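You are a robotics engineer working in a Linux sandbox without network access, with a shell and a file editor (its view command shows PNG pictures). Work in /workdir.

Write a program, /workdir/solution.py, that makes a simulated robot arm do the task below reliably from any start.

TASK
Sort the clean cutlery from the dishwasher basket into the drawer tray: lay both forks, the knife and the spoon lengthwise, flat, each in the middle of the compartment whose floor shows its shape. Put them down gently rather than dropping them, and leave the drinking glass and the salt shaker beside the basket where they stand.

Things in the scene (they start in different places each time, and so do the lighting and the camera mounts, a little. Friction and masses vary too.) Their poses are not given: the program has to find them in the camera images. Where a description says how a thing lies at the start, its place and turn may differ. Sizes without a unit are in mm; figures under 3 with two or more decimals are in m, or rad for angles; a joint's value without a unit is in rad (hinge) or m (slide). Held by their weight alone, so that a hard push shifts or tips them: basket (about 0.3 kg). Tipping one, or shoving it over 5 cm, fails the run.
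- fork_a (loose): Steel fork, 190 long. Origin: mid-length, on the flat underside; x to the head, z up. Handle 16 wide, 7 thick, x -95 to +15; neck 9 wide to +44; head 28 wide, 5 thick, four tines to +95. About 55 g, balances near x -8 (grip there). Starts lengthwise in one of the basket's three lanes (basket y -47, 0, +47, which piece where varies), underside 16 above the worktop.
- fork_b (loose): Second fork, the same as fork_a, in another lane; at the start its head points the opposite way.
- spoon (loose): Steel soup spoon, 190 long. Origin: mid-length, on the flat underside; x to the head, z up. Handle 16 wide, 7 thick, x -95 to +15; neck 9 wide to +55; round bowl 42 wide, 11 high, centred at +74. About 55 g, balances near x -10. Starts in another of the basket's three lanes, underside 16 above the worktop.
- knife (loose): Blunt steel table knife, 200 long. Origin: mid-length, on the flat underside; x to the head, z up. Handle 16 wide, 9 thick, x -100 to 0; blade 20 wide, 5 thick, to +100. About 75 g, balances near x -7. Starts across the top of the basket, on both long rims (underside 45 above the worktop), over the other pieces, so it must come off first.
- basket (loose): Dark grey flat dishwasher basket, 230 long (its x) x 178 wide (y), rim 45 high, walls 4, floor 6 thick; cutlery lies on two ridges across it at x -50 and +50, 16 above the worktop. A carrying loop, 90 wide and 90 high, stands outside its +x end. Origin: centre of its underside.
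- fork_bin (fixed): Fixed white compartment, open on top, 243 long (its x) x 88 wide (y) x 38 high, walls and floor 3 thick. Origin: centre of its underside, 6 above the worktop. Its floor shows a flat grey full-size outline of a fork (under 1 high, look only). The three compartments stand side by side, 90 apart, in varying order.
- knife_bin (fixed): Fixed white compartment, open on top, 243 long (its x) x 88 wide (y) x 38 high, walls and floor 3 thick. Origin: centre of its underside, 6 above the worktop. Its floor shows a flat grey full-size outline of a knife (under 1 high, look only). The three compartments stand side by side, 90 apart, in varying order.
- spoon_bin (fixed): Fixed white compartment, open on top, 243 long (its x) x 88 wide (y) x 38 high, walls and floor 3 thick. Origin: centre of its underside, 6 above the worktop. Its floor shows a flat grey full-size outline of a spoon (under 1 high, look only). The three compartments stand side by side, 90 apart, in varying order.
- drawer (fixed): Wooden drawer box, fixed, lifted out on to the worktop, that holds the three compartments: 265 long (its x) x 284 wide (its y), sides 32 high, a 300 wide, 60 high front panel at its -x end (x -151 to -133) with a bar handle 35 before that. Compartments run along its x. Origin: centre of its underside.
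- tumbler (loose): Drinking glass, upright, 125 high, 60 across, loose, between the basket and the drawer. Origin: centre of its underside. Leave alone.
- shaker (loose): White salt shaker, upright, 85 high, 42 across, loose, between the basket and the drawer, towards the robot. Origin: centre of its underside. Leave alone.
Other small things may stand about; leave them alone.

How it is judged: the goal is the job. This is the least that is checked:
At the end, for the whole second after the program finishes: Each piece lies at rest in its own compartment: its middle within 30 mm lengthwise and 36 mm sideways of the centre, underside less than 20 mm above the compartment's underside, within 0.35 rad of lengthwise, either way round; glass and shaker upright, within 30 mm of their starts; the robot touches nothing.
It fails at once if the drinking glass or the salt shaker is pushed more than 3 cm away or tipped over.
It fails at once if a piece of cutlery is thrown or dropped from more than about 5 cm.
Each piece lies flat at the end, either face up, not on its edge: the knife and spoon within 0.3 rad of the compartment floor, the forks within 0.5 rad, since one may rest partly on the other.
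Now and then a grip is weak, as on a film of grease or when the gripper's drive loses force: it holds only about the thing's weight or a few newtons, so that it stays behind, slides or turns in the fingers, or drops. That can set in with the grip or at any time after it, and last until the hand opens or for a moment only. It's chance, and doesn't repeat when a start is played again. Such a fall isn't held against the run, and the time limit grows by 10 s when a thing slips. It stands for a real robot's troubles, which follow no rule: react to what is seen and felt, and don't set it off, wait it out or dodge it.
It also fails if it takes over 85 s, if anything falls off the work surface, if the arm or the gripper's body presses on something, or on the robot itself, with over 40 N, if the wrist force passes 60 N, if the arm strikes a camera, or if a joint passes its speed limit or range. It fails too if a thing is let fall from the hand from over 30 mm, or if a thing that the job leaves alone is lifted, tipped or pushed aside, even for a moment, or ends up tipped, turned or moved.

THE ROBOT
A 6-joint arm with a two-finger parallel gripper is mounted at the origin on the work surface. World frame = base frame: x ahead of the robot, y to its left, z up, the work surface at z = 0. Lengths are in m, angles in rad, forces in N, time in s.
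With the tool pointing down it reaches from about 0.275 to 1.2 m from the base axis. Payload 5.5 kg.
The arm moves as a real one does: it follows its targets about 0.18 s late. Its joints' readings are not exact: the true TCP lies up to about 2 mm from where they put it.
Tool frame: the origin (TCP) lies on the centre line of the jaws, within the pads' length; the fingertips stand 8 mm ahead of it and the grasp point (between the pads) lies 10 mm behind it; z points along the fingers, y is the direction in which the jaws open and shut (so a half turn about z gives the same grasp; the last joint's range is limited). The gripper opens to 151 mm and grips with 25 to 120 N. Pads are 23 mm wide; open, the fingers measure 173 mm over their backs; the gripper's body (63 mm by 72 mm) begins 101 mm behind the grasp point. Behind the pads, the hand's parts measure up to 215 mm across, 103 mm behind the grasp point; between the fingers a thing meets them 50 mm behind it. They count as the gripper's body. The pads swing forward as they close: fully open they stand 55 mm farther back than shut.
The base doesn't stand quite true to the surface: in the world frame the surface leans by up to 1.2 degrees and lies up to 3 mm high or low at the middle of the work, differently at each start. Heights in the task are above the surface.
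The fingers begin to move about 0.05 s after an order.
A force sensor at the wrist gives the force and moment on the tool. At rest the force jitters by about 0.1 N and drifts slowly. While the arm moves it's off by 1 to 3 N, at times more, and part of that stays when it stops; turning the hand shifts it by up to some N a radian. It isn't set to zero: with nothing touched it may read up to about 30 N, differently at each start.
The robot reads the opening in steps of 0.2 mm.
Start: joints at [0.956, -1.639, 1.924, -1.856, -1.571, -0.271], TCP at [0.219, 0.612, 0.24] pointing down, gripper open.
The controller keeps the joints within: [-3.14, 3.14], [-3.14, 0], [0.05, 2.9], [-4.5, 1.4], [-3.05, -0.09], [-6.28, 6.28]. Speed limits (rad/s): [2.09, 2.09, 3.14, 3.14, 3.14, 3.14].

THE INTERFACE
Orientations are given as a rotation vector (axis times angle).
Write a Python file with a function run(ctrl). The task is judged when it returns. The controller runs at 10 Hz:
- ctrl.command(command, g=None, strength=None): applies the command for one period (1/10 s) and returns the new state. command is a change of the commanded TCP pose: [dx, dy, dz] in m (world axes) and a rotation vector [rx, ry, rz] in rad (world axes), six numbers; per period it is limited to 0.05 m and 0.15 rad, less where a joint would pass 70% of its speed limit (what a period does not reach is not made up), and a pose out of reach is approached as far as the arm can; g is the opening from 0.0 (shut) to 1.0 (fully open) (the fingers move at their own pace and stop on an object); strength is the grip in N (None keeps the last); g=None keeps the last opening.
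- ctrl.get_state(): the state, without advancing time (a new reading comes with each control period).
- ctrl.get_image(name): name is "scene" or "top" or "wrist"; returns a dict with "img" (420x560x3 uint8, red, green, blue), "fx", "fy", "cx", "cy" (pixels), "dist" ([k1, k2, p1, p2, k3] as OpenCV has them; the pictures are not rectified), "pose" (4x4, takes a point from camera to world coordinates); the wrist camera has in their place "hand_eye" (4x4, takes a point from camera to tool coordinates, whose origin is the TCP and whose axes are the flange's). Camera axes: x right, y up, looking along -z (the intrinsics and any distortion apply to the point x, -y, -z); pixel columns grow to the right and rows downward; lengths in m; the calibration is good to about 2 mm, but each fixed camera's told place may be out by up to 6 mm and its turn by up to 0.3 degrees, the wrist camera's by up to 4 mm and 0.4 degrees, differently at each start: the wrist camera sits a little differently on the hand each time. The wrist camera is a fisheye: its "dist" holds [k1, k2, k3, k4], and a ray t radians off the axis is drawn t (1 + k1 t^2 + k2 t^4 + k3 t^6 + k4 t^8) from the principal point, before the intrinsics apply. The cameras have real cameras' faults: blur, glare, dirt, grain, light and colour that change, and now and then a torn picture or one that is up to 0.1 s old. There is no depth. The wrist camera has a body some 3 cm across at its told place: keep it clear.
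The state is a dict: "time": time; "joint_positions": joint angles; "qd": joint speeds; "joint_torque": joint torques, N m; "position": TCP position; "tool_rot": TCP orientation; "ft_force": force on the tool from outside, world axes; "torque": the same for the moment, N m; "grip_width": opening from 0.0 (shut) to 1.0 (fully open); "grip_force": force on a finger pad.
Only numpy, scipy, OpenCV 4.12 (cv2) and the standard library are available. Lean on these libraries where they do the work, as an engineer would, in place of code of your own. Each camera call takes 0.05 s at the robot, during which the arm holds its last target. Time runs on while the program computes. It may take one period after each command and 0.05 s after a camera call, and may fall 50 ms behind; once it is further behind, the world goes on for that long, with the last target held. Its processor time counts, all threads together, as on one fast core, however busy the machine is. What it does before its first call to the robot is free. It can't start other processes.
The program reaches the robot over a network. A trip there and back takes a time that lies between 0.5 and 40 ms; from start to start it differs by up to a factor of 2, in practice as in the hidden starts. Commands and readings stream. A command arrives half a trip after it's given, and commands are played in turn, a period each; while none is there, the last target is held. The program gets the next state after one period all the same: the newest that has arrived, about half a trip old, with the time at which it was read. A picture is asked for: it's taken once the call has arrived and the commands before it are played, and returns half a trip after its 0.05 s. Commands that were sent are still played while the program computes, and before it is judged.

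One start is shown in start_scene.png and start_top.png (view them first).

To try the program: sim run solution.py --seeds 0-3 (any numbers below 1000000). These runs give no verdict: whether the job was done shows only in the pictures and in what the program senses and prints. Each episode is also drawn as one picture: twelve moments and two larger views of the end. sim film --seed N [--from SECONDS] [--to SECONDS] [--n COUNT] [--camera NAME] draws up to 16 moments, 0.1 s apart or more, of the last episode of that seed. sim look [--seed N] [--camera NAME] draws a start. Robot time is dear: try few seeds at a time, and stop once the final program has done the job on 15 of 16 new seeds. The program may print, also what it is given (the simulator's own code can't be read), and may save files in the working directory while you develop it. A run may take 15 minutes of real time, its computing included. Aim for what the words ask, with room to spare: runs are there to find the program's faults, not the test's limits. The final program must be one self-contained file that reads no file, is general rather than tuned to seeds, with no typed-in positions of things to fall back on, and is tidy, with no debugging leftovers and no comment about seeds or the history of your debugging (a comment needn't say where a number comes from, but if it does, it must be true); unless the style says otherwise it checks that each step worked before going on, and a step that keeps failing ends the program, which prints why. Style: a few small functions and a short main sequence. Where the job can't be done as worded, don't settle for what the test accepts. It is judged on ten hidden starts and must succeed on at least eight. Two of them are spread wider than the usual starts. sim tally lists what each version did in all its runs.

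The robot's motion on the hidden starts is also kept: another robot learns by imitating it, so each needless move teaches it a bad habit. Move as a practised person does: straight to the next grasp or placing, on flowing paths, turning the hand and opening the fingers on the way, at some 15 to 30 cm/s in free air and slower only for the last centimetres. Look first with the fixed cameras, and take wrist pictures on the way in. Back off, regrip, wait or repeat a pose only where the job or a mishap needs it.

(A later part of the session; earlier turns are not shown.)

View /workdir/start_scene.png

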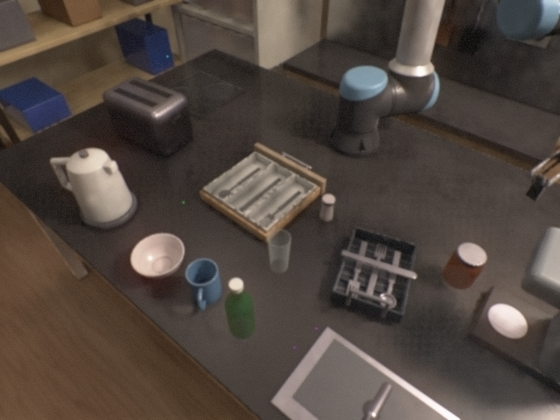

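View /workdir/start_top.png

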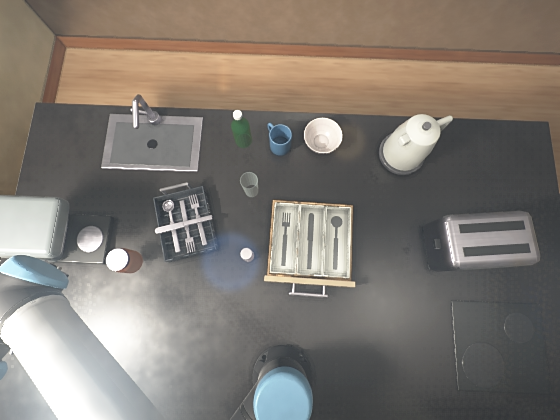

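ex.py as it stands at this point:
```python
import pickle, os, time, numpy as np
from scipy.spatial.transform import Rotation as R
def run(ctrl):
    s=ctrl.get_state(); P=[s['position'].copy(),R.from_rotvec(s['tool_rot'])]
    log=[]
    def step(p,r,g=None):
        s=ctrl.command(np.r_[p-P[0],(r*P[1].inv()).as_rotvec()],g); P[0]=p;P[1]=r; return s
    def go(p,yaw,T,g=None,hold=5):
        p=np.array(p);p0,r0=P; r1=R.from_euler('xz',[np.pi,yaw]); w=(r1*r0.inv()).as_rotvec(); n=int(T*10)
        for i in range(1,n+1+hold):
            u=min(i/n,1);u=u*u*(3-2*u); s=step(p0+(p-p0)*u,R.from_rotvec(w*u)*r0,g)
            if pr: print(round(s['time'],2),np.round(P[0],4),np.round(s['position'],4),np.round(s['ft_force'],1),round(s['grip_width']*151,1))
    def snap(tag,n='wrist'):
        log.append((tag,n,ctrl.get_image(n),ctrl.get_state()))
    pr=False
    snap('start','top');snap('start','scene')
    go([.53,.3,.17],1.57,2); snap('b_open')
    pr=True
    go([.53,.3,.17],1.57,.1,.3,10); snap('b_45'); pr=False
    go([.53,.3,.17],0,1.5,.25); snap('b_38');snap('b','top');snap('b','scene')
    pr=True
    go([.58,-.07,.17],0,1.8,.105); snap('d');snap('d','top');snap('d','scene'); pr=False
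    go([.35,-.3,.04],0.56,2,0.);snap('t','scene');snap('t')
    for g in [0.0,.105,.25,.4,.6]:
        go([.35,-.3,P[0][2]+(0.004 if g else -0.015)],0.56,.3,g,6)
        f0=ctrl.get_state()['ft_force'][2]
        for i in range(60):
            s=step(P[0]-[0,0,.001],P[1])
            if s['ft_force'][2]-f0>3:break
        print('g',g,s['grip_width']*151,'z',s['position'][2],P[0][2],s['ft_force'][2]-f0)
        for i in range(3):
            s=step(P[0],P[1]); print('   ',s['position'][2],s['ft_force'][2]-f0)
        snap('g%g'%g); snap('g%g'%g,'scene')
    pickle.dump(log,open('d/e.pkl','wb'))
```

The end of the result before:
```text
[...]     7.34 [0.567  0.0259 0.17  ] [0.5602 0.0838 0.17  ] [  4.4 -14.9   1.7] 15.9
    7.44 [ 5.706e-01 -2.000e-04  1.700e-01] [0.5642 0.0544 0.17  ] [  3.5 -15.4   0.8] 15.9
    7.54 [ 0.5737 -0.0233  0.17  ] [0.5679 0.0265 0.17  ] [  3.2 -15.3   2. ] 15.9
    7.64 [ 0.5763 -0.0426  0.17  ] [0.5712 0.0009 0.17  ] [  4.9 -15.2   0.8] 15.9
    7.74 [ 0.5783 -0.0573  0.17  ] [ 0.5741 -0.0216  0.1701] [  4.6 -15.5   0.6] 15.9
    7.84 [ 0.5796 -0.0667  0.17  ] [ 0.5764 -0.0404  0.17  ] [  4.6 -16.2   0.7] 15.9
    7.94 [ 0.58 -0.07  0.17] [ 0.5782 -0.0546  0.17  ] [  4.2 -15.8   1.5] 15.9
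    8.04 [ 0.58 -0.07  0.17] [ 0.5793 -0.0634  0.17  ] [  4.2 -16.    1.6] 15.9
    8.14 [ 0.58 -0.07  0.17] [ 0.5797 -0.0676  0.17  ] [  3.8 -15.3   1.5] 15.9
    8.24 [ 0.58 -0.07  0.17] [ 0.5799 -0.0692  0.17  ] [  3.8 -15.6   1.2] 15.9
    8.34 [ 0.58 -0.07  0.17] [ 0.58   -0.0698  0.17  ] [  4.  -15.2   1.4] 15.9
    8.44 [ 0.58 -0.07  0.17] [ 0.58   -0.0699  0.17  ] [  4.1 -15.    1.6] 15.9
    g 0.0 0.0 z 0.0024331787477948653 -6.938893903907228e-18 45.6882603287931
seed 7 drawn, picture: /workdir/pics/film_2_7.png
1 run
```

```bash
cd /workdir; python3 - <<'E'
s=open('ex.py').read()
s=s.replace("    pr=True\n","")
i=s.index("    for g in [0.0")
s=s[:i]+'''    pickle.dump(log,open('d/e.pkl','wb'))
    for g,dz in [(0,-.034),(.105,.001),(.25,.001),(.4,.001)]:
        go([.35,-.3,P[0][2]+dz],0.56,.4,g,5)
        f0=ctrl.get_state()['ft_force'][2]
        for i in range(60):
            s=step(P[0]-[0,0,.0003],P[1])
            if s['ft_force'][2]-f0>2:break
        print('g',g,s['grip_width']*151,'z',s['position'][2],P[0][2],s['ft_force'][2]-f0)
        s=step(P[0]+[0,0,.001],P[1]); print('   ',s['position'][2],s['ft_force'][2]-f0)
        for i in range(2):
            s=step(P[0],P[1]); print('   ',s['position'][2],s['ft_force'][2]-f0)
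        snap('g%g'%g); snap('g%g'%g,'scene')
    pickle.dump(log,open('d/e.pkl','wb'))
'''
open('ex.py','w').write(s)
E
sim run ex.py --seeds 7-7; python3 -c "
import cv2,numpy as np,pickle
l=pickle.load(open('d/e.pkl','rb'))
ims=[e[2]['img'][...,::-1] for e in l][2:14]
cv2.imwrite('m.png',np.vstack([np.hstack(ims[i:i+3]) for i in (0,3,6,9)]))"
```

View /workdir/m.png

```text
seed 7: ran (23.37 s)
  peaks (forces smoothed over 0.04 s; joint_speed as a share of its limit): {'wrist_N': 19.0, 'joint_speed': 0.47}
  printed:
    g 0 0.0 z 0.002712044931640848 0.0021000000000000064 4.292651912573641
        0.0026240718094620325 14.20094163068298
        0.0027703449796113513 2.5845988374504856
        0.0029261953160415344 0.3021645720440045
    g 0.105 15.893050397877985 z 0.0023302466662945952 0.001700000000000007 4.5982506855877086
        0.002258723930059688 13.789500848820008
        0.0023673519312286274 3.048467411488576
        0.002537323990526962 0.1001456952150026
    g 0.25 37.74599469496022 z 0.0004618721349174196 -0.00019999999999999201 7.640163792670047
        0.00037260907694584844 16.86535065559638
        0.0004978631505823498 5.040788163883703
        0.0006297696641471874 0.1322535851031852
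    g 0.4 60.34392572944299 z -0.00322257927022436 -0.0038999999999999907 9.842987161653115
        -0.003255714239337555 19.625051924808226
        -0.0031699094099262547 6.730484371643572
        -0.003050102374249972 0.6756174563041519
seed 7 drawn, picture: /workdir/pics/film_3_7.png
1 run
```

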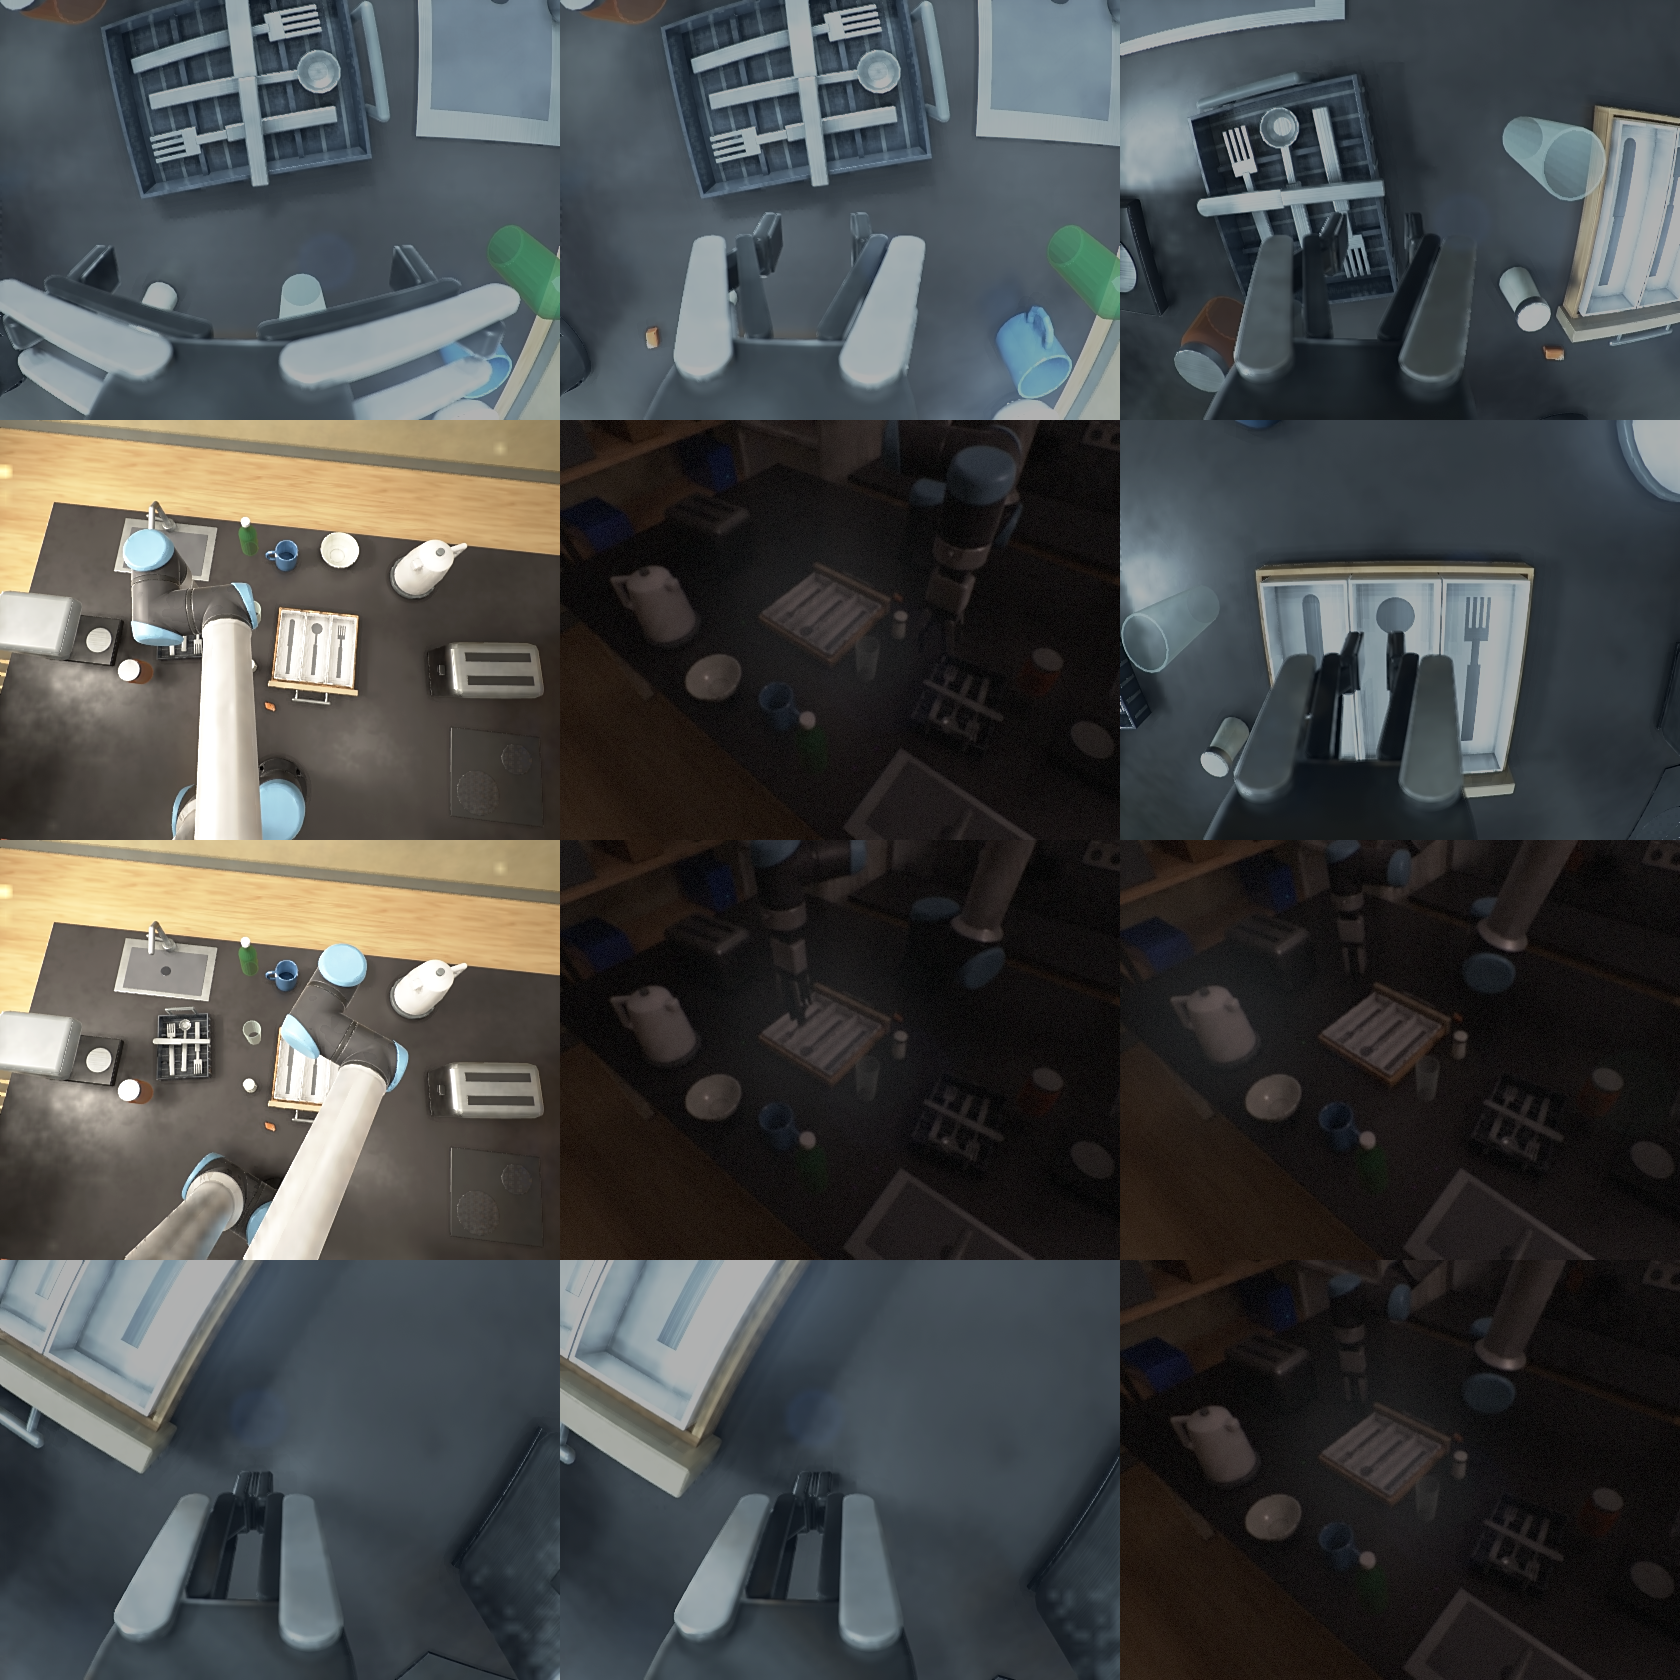

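```bash
cd /workdir; for s in $(seq 10 39); do sim look --seed $s --camera top >/dev/null; done; python3 -c "
import cv2,numpy as np,pickle
ims=[cv2.resize(cv2.imread('pics/look_%d.png'%i)[110:310,130:400],None,fx=1.4,fy=1.4,interpolation=cv2.INTER_CUBIC) for i in range(10,40)]
cv2.imwrite('m.png',np.vstack([np.hstack(ims[i:i+5]) for i in range(0,30,5)]))"
```

View /workdir/m.png

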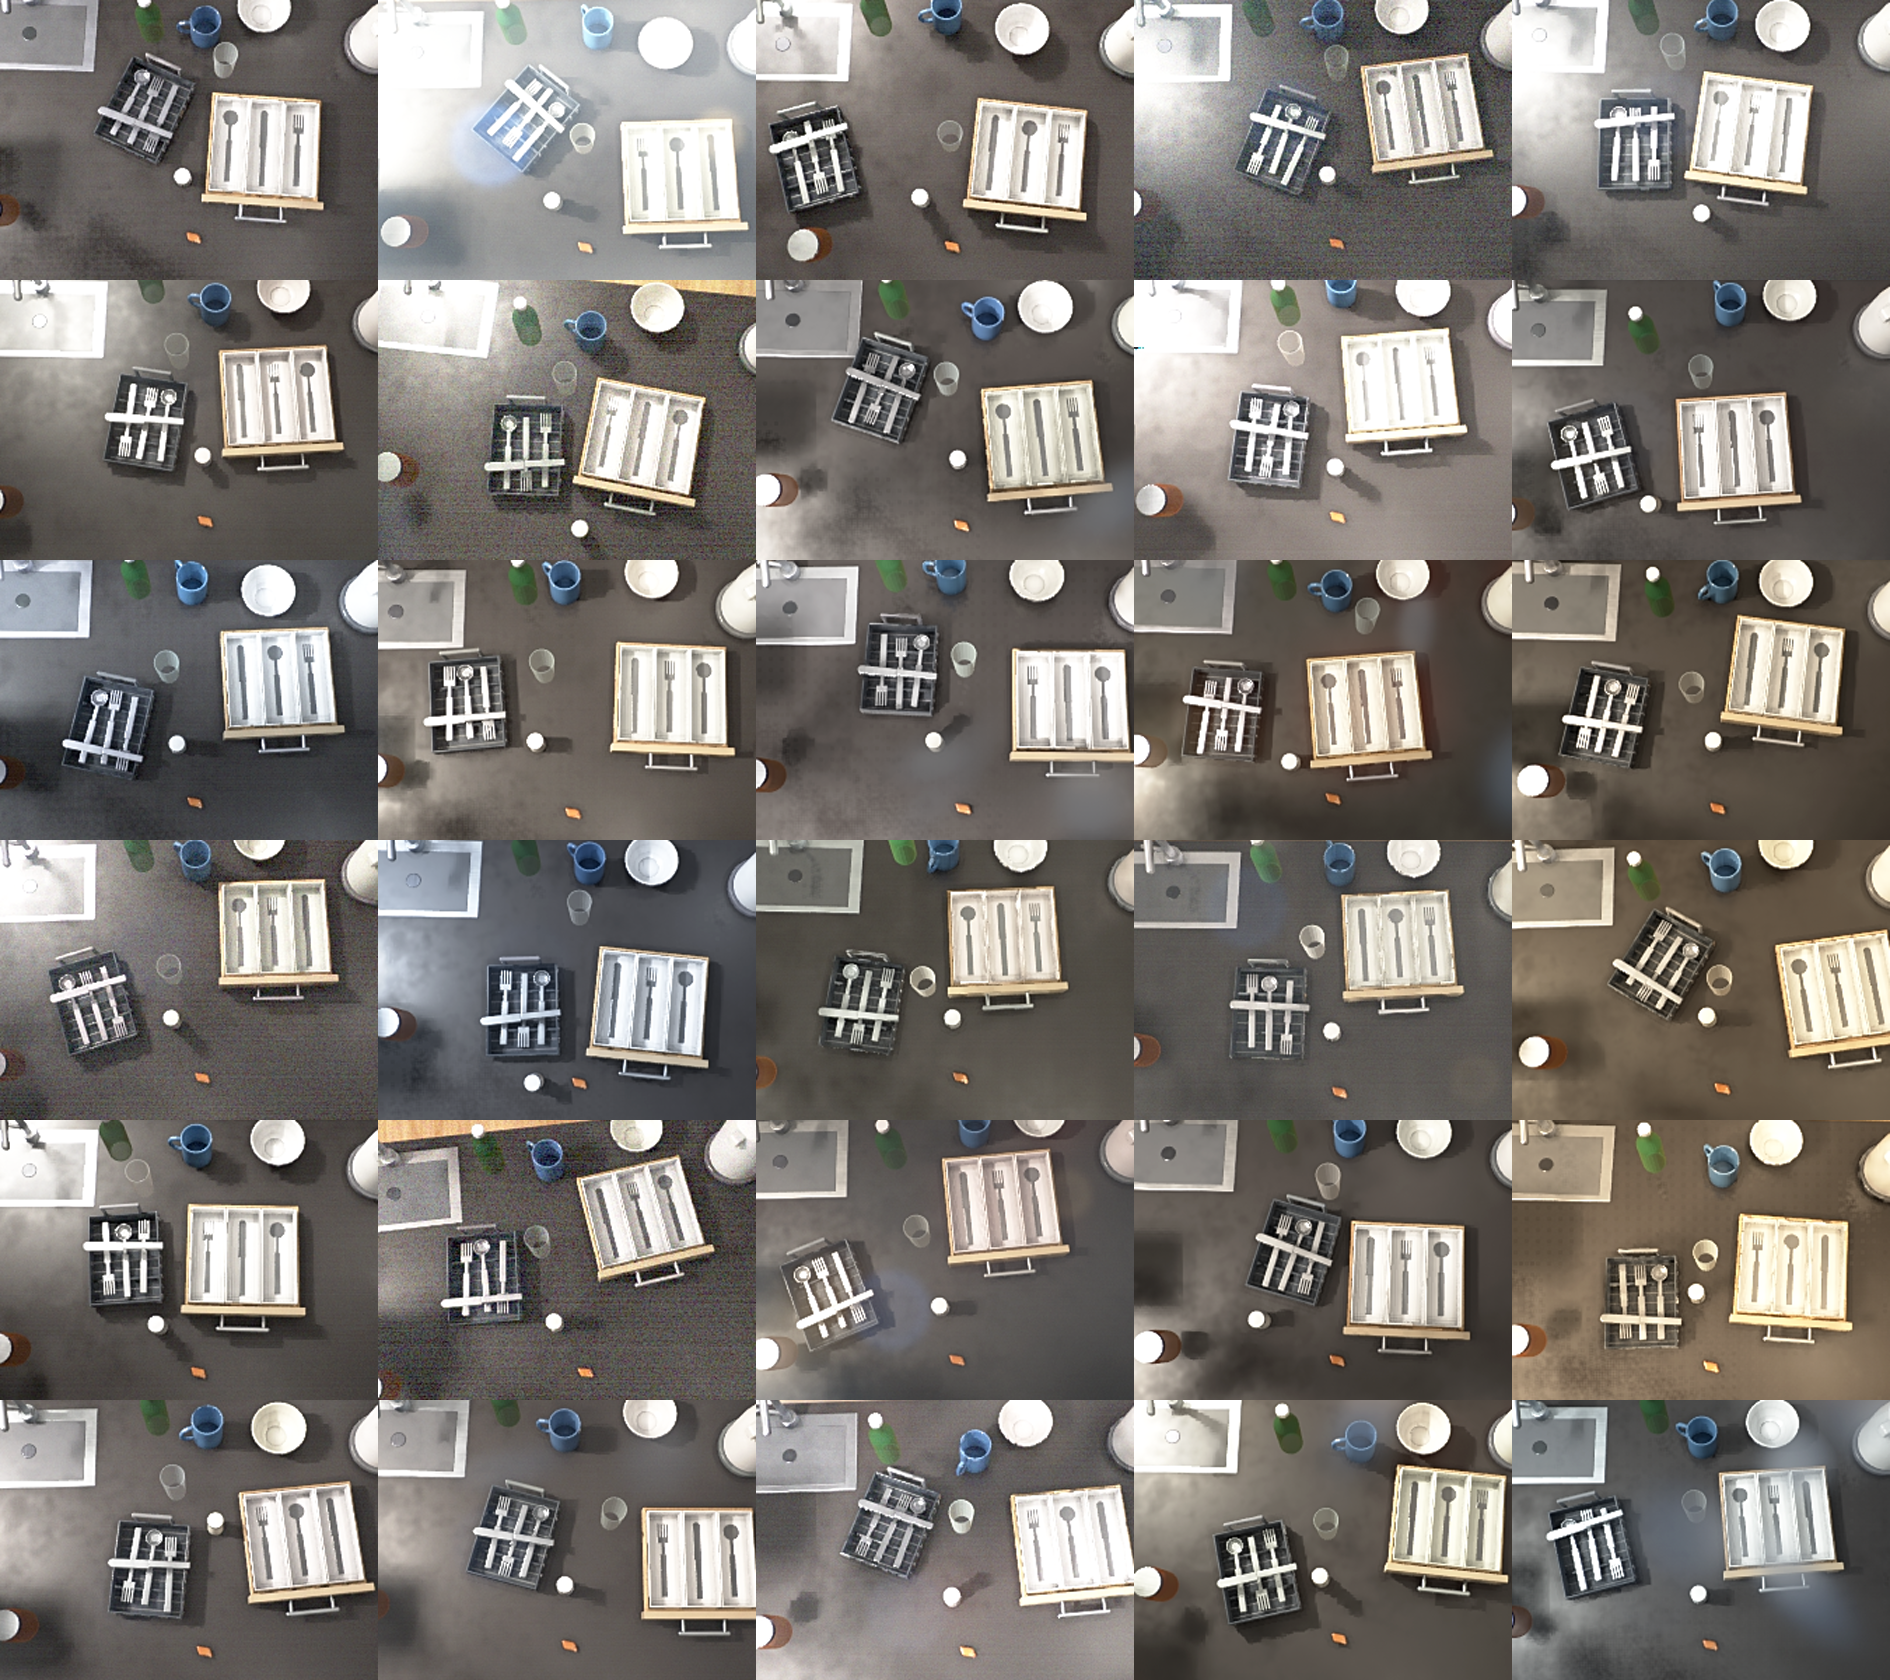

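```bash
cd /workdir; cat > v.py <<'E'
import cv2,numpy as np,pickle
from scipy.spatial.transform import Rotation as R
l=pickle.load(open('d/e.pkl','rb'))
def ortho(e,c,z,n=600,res=.0005):
    _,nm,im,s=e
    T=np.eye(4);T[:3,:3]=R.from_rotvec(s['tool_rot']).as_matrix();T[:3,3]=s['position'];T=T@im['hand_eye']
    u=(np.arange(n)-n/2)*res
    X,Y=np.meshgrid(u,-u);P=np.stack([X+c[0],Y+c[1],X*0+z],-1)
    q=(P-T[:3,3])@T[:3,:3]*[1,-1,-1]
    r=np.hypot(q[...,0],q[...,1]);t=np.arctan2(r,q[...,2]);k=t*(1+im['dist'][0]*t*t)/r
    o=cv2.remap(im['img'],(q[...,0]*k*im['fx']+im['cx']).astype('f'),(q[...,1]*k*im['fy']+im['cy']).astype('f'),cv2.INTER_CUBIC)
    return o[...,::-1]
cv2.imwrite('m.png',np.hstack([ortho(l[2],(.53,.39),.023,900,.00033),ortho(l[7],(.57,-.1),.008,900,.00033)]))
E
python3 v.py
```

View /workdir/m.png

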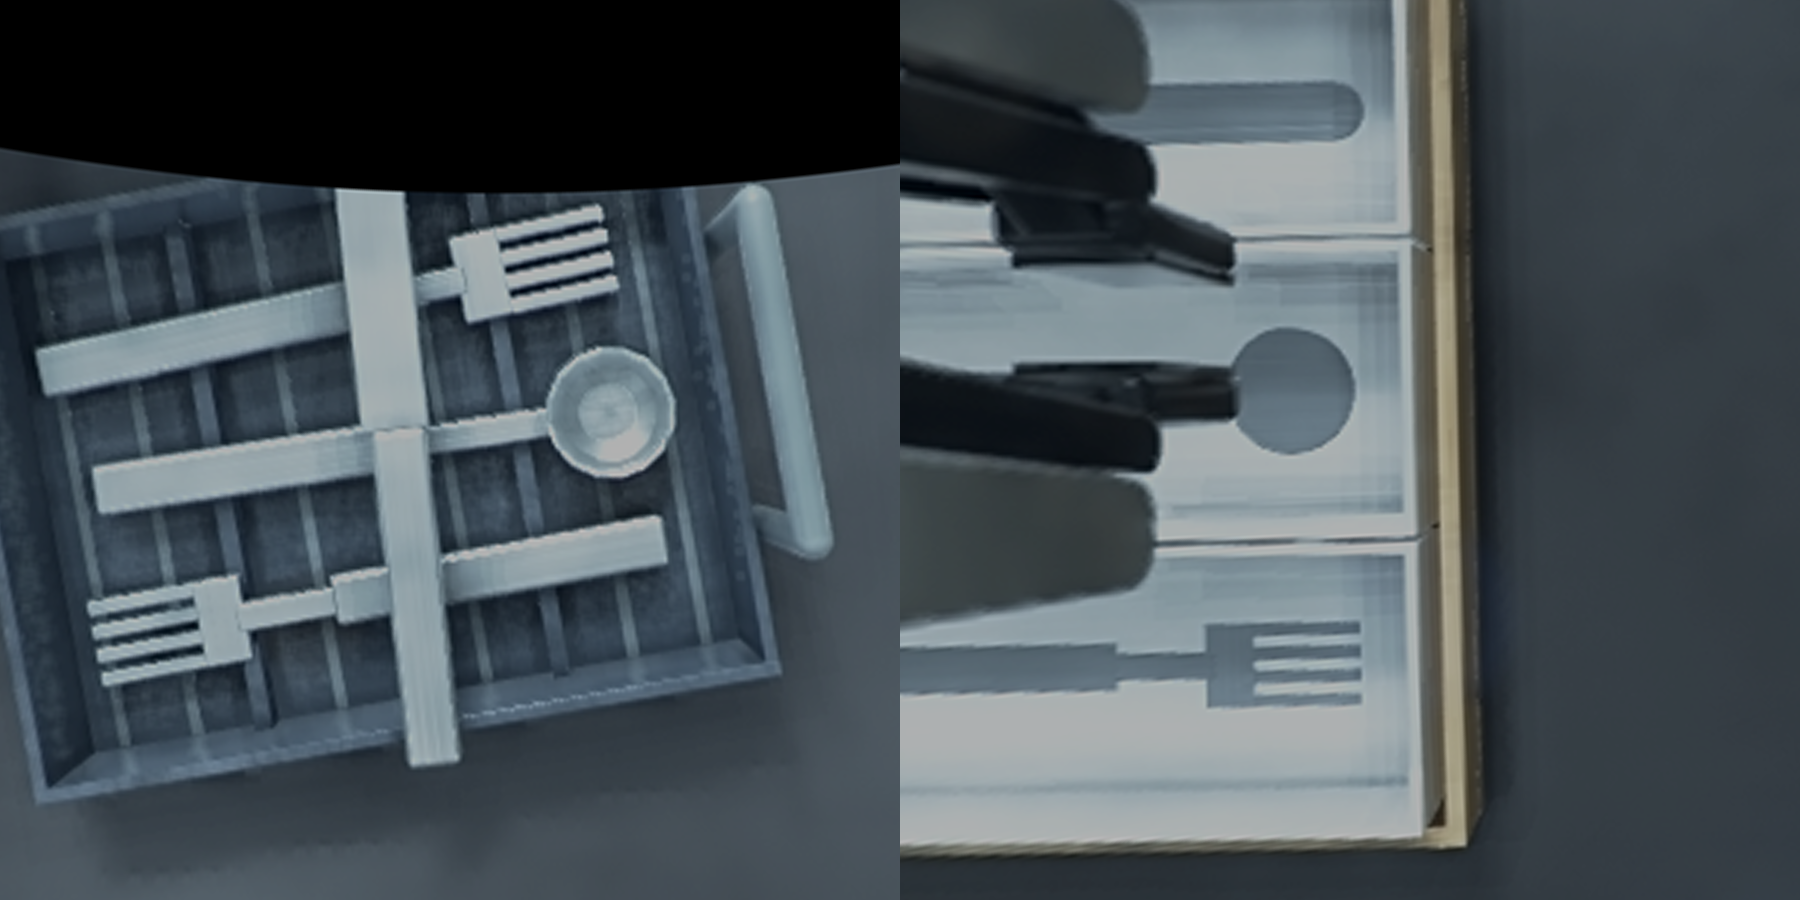

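```bash
cd /workdir; cat > p1.py <<'E'
"""Sort the cutlery from the dishwasher basket into the drawer tray.

The top camera gives the rough layout, the wrist camera the exact poses, and
a light touch the height of each compartment's floor.
A pose is (x, y, z, yaw, pitch); a hand pose is (x, y, z, yaw), pointing down.
"""
from collections import namedtuple
from itertools import permutations

import cv2
import numpy as np
from scipy.optimize import least_squares
from scipy.spatial.transform import Rotation

cv2.setNumThreads(1)

# The scene; heights are above the worktop.
LANE_PITCH, BIN_PITCH = 0.047, 0.090
LANE_Z, RIM_Z, FLOOR_Z, WALL_Z = 0.016, 0.045, 0.009, 0.044
WORK_CENTRE, WORK_RADIUS = (0.58, 0.12), 0.42

# The hand.
FULL_OPENING, TIP_AHEAD, FINGER_LINK = 0.151, 0.008, 0.080


class Failure(Exception):
    """A step that keeps failing."""


# ---------------------------------------------------------------- shapes

def arc(x, y, radius, start, stop, top):
    return [(x + radius * np.cos(a), y + radius * np.sin(a), top)
            for a in np.linspace(start, stop, 12)]


def mirrored(half):
    return half + [(x, -y, top) for x, y, top in half[::-1]]


# Anticlockwise corners (x, y, height of the top face), in mm.
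HANDLE = [(-95, -8, 7), (15, -8, 7), (15, -4.5, 5)]
OUTLINES = {
    "fork": mirrored(HANDLE + [(44, -4.5, 5), (44, -14, 5), (95, -14, 5), (95, -10, 5), (60, -10, 5),
                               (60, -6, 5), (95, -6, 5), (95, -2, 5), (60, -2, 5)]),
    "spoon": mirrored(HANDLE + [(53, -4.5, 5)] + arc(74, 0, 21, -2.9, -0.1, 11)),
    "knife": ([(-100, -8, 9), (0, -8, 9), (1, -8, 5)] + arc(90, 2, 10, -np.pi / 2, np.pi / 2, 5)
              + [(0, 12, 5), (0, 8, 9), (-100, 8, 9)]),
}
KINDS = list(OUTLINES)
BAR = [(-90, -8, 0), (90, -8, 0), (90, 8, 0), (-90, 8, 0)]
TEMPLATE_HALF = np.array([0.108, 0.028])


def edge_points(outline):
    """Rows of (point, outward normal) along an outline."""
    corners, rows = np.array(outline) / 1000, []
    for a, b in zip(corners, np.roll(corners, -1, axis=0)):
        dx, dy = (b - a)[:2]
        length = np.hypot(dx, dy)
        count = round(length / (0.004 if length > 0.025 else 0.002))
        rows += [np.r_[a + (b - a) * (i + 0.5) / count, dy / length, -dx / length, 0] for i in range(count)]
    return np.array(rows)


def gradient(image):
    return cv2.merge([cv2.Sobel(image, cv2.CV_32F, 1, 0), cv2.Sobel(image, cv2.CV_32F, 0, 1)])


def template(outline, res):
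    """Edge directions of a bright outline, scaled so that a perfect match scores 1."""
    half, fine = np.round(TEMPLATE_HALF / res).astype(int), 8
    image = np.zeros((2 * half[::-1] + 1) * fine, np.float32)
    corners = (np.array(outline)[:, :2] / 1000 / res + half + 0.5) * fine - 0.5
    cv2.fillPoly(image, [np.round(corners).astype(np.int32)], 1.0)
    edges = gradient(cv2.resize(image, tuple(2 * half + 1), interpolation=cv2.INTER_AREA))
    return edges / np.linalg.norm(edges, axis=2).sum()


EDGES = {kind: edge_points(outline) for kind, outline in OUTLINES.items()}


def matrix(pose):
    result = np.eye(4)
    result[:3, :3] = Rotation.from_euler("ZY", pose[3:5]).as_matrix()
    result[:3, 3] = pose[:3]
    return result


def offset(pose, x=0.0, y=0.0, z=0.0, turn=0.0):
    """A pose moved along its own axes and turned about the vertical."""
    return np.r_[(matrix(pose) @ [x, y, z, 1])[:3], pose[3] + turn, pose[4]]


def relative(pose, frame):
    """A pose's position in the axes of another."""
    return (pose[:3] - frame[:3]) @ matrix(frame)[:3, :3]


def nearest_turn(yaw, to):
    """The yaw, or the same line the other way round, that is nearest to another."""
    return to + (yaw - to + np.pi / 2) % np.pi - np.pi / 2


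# ---------------------------------------------------------------- seeing

class View:
    """One picture with its camera; hidden and outlying pixels read as NaN."""

    def __init__(self, picture, camera_pose):
        self.grey = picture["img"].astype(np.float32) @ np.float32([0.3, 0.5, 0.2])
        self.K = np.array([[picture["fx"], 0, picture["cx"]], [0, picture["fy"], picture["cy"]], [0, 0, 1]])
        self.dist = np.array(picture["dist"], float)
        self.lens = cv2.fisheye if "hand_eye" in picture else cv2
        self.eye = camera_pose[:3, 3]
        self.to_camera = np.diag([1, -1, -1]) @ camera_pose[:3, :3].T

    def pixels(self, points):
        local = (points.reshape(-1, 1, 3) - self.eye) @ self.to_camera.T
        pixels = self.lens.projectPoints(local, np.zeros(3), np.zeros(3), self.K, self.dist)[0]
        return pixels.reshape(*points.shape[:-1], 2).astype(np.float32)

    def hide(self, points):
        hull = cv2.convexHull(self.pixels(points)).astype(np.int32)
        cv2.fillConvexPoly(self.grey, hull, float("nan"))

    def read(self, pixels):
        return cv2.remap(self.grey, pixels, None, cv2.INTER_LINEAR, borderValue=float("nan"))

    def plan(self, pose, half, res):
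        """The plane of a pose as seen from above, `half` pixels to each side of it."""
        axes = matrix(pose)[:3, :2] * res
        rays = self.to_camera @ np.c_[axes, pose[:3] - axes @ half - self.eye]
        maps = self.lens.initUndistortRectifyMap(self.K, self.dist, np.linalg.inv(rays), np.eye(3),
                                                 tuple(2 * half + 1), cv2.CV_32FC1)
        return self.read(cv2.merge(maps))


def score_maps(view, pose, radius, res, templates):
    """How well each template matches at each shift from a pose."""
    half = np.round(TEMPLATE_HALF / res).astype(int) + round(radius / res)
    edges = np.nan_to_num(gradient(view.plan(pose, half, res)))
    strength = cv2.magnitude(*cv2.split(edges))
    edges /= (strength + strength.mean() + 1)[..., None]
    return [cv2.matchTemplate(edges, t, cv2.TM_CCORR) for t in templates]


def peak(scores, pose, res):
    """The best score of a map, and the pose it stands for."""
    _, best, _, place = cv2.minMaxLoc(scores)
    return best, offset(pose, *(np.array(place) - len(scores) // 2) * res)


def best_of(candidates):
    return max(candidates, key=lambda candidate: candidate[0])


TOP_RES = 0.004
TOP_TEMPLATES = [-template(OUTLINES[kind], TOP_RES) for kind in KINDS]
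BAR_TEMPLATE = template(BAR, TOP_RES)


def find_drawer(view):
    """Search the work area for three dark outlines side by side: (score, pose, their order)."""
    found, pitch = [], round(BIN_PITCH / TOP_RES)
    for yaw in np.arange(-0.8, 0.81, 0.05):
        pose = np.r_[WORK_CENTRE, FLOOR_Z, yaw, 0]
        maps = dict(zip(KINDS, score_maps(view, pose, WORK_RADIUS, TOP_RES, TOP_TEMPLATES)))
        for order in permutations(KINDS):
            total = sum(np.roll(maps[kind], (1 - i) * pitch, axis=0) for i, kind in enumerate(order))
            found.append((*peak(total / 3, pose, TOP_RES), order))
    return best_of(found)


def find_basket(view):
    """Search the work area for three bright bars with a fourth across: (score, pose)."""
    found, pitch = [], round(LANE_PITCH / TOP_RES)
    for yaw in np.arange(-np.pi / 2, np.pi / 2, 0.07):
        pose = np.r_[WORK_CENTRE, LANE_Z + 0.007, yaw, 0]
        along, = score_maps(view, pose, WORK_RADIUS, TOP_RES, [BAR_TEMPLATE])
        across, = score_maps(view, offset(pose, z=RIM_Z - LANE_Z, turn=np.pi / 2), WORK_RADIUS, TOP_RES, [BAR_TEMPLATE])
        along = cv2.dilate(along, np.ones((3, 1)))
        across = cv2.dilate(cv2.rotate(across, cv2.ROTATE_90_CLOCKWISE), np.ones((3, 4 * pitch + 1)))
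        parts = [np.roll(along, lane * pitch, axis=0) for lane in (-1, 0, 1)] + [across]
        found.append(peak((np.mean(parts, axis=0) + np.min(parts, axis=0)) / 2, pose, TOP_RES))
    return best_of(found)
E
cat > t1.py <<'E'
from p1 import *
import pickle,time
pic=pickle.load(open('d/g0.pkl','rb'))['top'][0]
ims=[]
for i in range(1,40):
    im=cv2.imread('pics/look_%d.png'%i); pic['img']=im[...,::-1]; v=View(pic,pic['pose'])
    t=time.time(); s,d,o=find_drawer(v); t1=time.time()
    v.hide(np.array([offset(d,x,y,.02)[:3] for x in(-.15,.13) for y in (-.14,.14)]))
    sb,b=find_basket(v)
    print(i,round(s,2),d.round(2),o,round(sb,2),b.round(2),round(t1-t,2),round(time.time()-t1,2))
    for j,k in enumerate(o):
        p=v.pixels(np.array([offset(d,x,(j-1)*.09)[:3] for x in (-.095,.0)])).astype(int); cv2.line(im,p[0],p[1],[(0,0,255),(0,200,0),(255,0,0)][KINDS.index(k)])
    p=v.pixels(np.array([offset(b,x,y)[:3] for x,y in [(-.115,-.089),(.115,-.089),(.115,.089),(-.115,.089)]])).astype(np.int32); cv2.polylines(im,[p],True,(0,255,255))
    ims.append(cv2.resize(im[120:300,130:400],None,fx=1.3,fy=1.3))
ims.append(ims[0]*0)
cv2.imwrite('m.png',np.vstack([np.hstack(ims[i:i+5]) for i in range(0,40,5)]))
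E
python3 t1.py
```

View /workdir/m.png

```text
1 0.38 [0.48 0.35 0.01 0.55 0.  ] ('knife', 'spoon', 'fork') 0.25 [ 0.62 -0.25  0.02  0.11  0.  ] 0.65 0.75
2 0.7 [ 0.59 -0.11  0.01 -0.05  0.  ] ('knife', 'spoon', 'fork') 0.58 [ 0.44  0.26  0.02 -0.17  0.  ] 0.55 0.64
3 0.71 [ 0.62 -0.14  0.01  0.05  0.  ] ('knife', 'spoon', 'fork') 0.55 [ 0.53  0.25  0.02 -0.1   0.  ] 0.56 0.87
4 0.74 [ 0.53 -0.14  0.01 -0.1   0.  ] ('fork', 'spoon', 'knife') 0.58 [ 0.53  0.16  0.02 -0.17  0.  ] 0.6 0.81
5 0.55 [ 0.53 -0.06  0.01  0.05  0.  ] ('knife', 'spoon', 'fork') 0.51 [0.49 0.27 0.02 0.18 0.  ] 0.69 0.81
6 0.65 [ 0.63 -0.09  0.01  0.05  0.  ] ('spoon', 'knife', 'fork') 0.52 [0.48 0.26 0.02 0.39 0.  ] 0.66 0.79
7 0.69 [ 0.47 -0.1   0.01 -0.1   0.  ] ('fork', 'spoon', 'knife') 0.62 [0.55 0.36 0.02 0.04 0.  ] 0.74 0.86
8 0.76 [ 0.57 -0.13  0.01 -0.15  0.  ] ('knife', 'spoon', 'fork') 0.53 [0.49 0.4  0.02 0.39 0.  ] 0.64 0.68
9 0.48 [ 0.6  -0.14  0.01  0.1   0.  ] ('spoon', 'fork', 'knife') 0.55 [ 0.51  0.16  0.02 -0.31  0.  ] 0.67 0.82
10 0.72 [ 0.51 -0.11  0.01 -0.1   0.  ] ('fork', 'knife', 'spoon') 0.51 [ 0.61  0.2   0.02 -0.38  0.  ] 0.7 0.7
11 0.68 [ 0.45 -0.2   0.01  0.    0.  ] ('knife', 'spoon', 'fork') 0.59 [ 0.59  0.18  0.02 -0.73  0.  ] 0.57 0.67
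12 0.69 [ 0.49 -0.13  0.01 -0.15  0.  ] ('fork', 'spoon', 'knife') 0.54 [0.49 0.41 0.02 0.25 0.  ] 0.6 0.79
13 0.62 [ 0.61 -0.18  0.01  0.1   0.  ] ('fork', 'knife', 'spoon') 0.53 [ 0.52  0.18  0.02 -0.38  0.  ] 0.68 0.78
14 0.57 [ 0.56 -0.05  0.01 -0.15  0.  ] ('knife', 'fork', 'spoon') 0.54 [0.53 0.25 0.02 0.04 0.  ] 0.59 0.7
15 0.68 [ 0.59 -0.15  0.01  0.05  0.  ] ('spoon', 'fork', 'knife') 0.56 [ 0.53  0.19  0.02 -0.1   0.  ] 0.59 0.7
16 0.57 [ 0.48 -0.11  0.01 -0.2   0.  ] ('spoon', 'knife', 'fork') 0.55 [0.45 0.18 0.02 0.04 0.  ] 0.63 0.67
17 0.67 [ 0.49 -0.17  0.01  0.1   0.  ] ('fork', 'knife', 'spoon') 0.5 [ 0.62  0.23  0.02 -0.38  0.  ] 0.58 0.72
18 0.56 [ 0.63 -0.12  0.01  0.05  0.  ] ('fork', 'knife', 'spoon') 0.55 [ 0.49  0.2   0.02 -0.17  0.  ] 0.59 0.76
19 0.58 [ 0.46 -0.01  0.01  0.05  0.  ] ('spoon', 'knife', 'fork') 0.58 [0.44 0.34 0.02 0.25 0.  ] 0.64 0.82
20 0.73 [ 0.59 -0.15  0.01  0.05  0.  ] ('fork', 'spoon', 'knife') 0.57 [ 0.46  0.28  0.02 -0.24  0.  ] 0.63 0.78
21 0.66 [ 0.54 -0.19  0.01 -0.05  0.  ] ('spoon', 'fork', 'knife') 0.63 [0.53 0.33 0.02 0.11 0.  ] 0.73 0.82
22 0.43 [ 0.53 -0.24  0.01  0.    0.  ] ('spoon', 'knife', 'fork') 0.54 [ 0.61  0.19  0.02 -0.1   0.  ] 0.68 0.88
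23 0.62 [ 0.52 -0.03  0.01  0.1   0.  ] ('fork', 'knife', 'spoon') 0.57 [ 0.51  0.33  0.02 -0.17  0.  ] 0.81 0.95
24 0.77 [ 0.61 -0.14  0.01 -0.15  0.  ] ('spoon', 'fork', 'knife') 0.58 [ 0.5   0.32  0.02 -0.17  0.  ] 0.78 0.95
25 0.63 [ 0.66 -0.14  0.01  0.    0.  ] ('knife', 'fork', 'spoon') 0.57 [0.47 0.32 0.02 0.32 0.  ] 0.8 0.85
26 0.67 [ 0.47 -0.13  0.01 -0.1   0.  ] ('spoon', 'fork', 'knife') 0.55 [0.46 0.19 0.02 0.04 0.  ] 0.67 0.67
27 0.74 [ 0.65 -0.07  0.01  0.05  0.  ] ('fork', 'knife', 'spoon') 0.57 [ 0.47  0.28  0.02 -0.17  0.  ] 0.68 0.81
28 0.7 [ 0.63 -0.12  0.01  0.05  0.  ] ('fork', 'spoon', 'knife') 0.6 [ 0.45  0.21  0.02 -0.03  0.  ] 0.65 0.78
29 0.46 [ 0.51 -0.27  0.01  0.15  0.  ] ('knife', 'fork', 'spoon') 0.58 [ 0.57  0.17  0.02 -0.52  0.  ] 0.66 0.85
30 0.62 [ 0.54 -0.06  0.01  0.    0.  ] ('spoon', 'knife', 'fork') 0.59 [0.54 0.24 0.02 0.04 0.  ] 0.7 0.79
31 0.67 [ 0.65 -0.11  0.01  0.25  0.  ] ('spoon', 'fork', 'knife') 0.56 [0.49 0.28 0.02 0.11 0.  ] 0.67 0.79
32 0.64 [ 0.68 -0.07  0.01  0.1   0.  ] ('spoon', 'fork', 'knife') 0.58 [0.45 0.37 0.02 0.39 0.  ] 0.67 0.76
33 0.68 [ 0.49 -0.13  0.01 -0.05  0.  ] ('spoon', 'fork', 'knife') 0.54 [ 0.55  0.16  0.02 -0.31  0.  ] 0.63 0.83
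34 0.69 [ 0.51 -0.15  0.01 -0.1   0.  ] ('knife', 'spoon', 'fork') 0.51 [0.43 0.22 0.02 0.04 0.  ] 0.71 0.79
35 0.62 [ 0.54 -0.21  0.01  0.1   0.  ] ('knife', 'spoon', 'fork') 0.55 [ 0.46  0.17  0.02 -0.1   0.  ] 0.77 0.83
36 0.48 [ 0.48 -0.17  0.01  0.    0.  ] ('knife', 'fork', 'spoon') 0.52 [ 0.54  0.21  0.02 -0.24  0.  ] 0.66 0.77
37 0.45 [ 0.53 -0.24  0.01  0.1   0.  ] ('knife', 'spoon', 'fork') 0.51 [ 0.58  0.21  0.02 -0.38  0.  ] 0.72 0.8
38 0.49 [ 0.58 -0.24  0.01 -0.1   0.  ] ('fork', 'spoon', 'knife') 0.57 [0.45 0.24 0.02 0.18 0.  ] 0.74 0.85
39 0.64 [ 0.59 -0.12  0.01  0.05  0.  ] ('knife', 'fork', 'spoon') 0.6 [0.52 0.35 0.02 0.25 0.  ] 0.72 0.84
```

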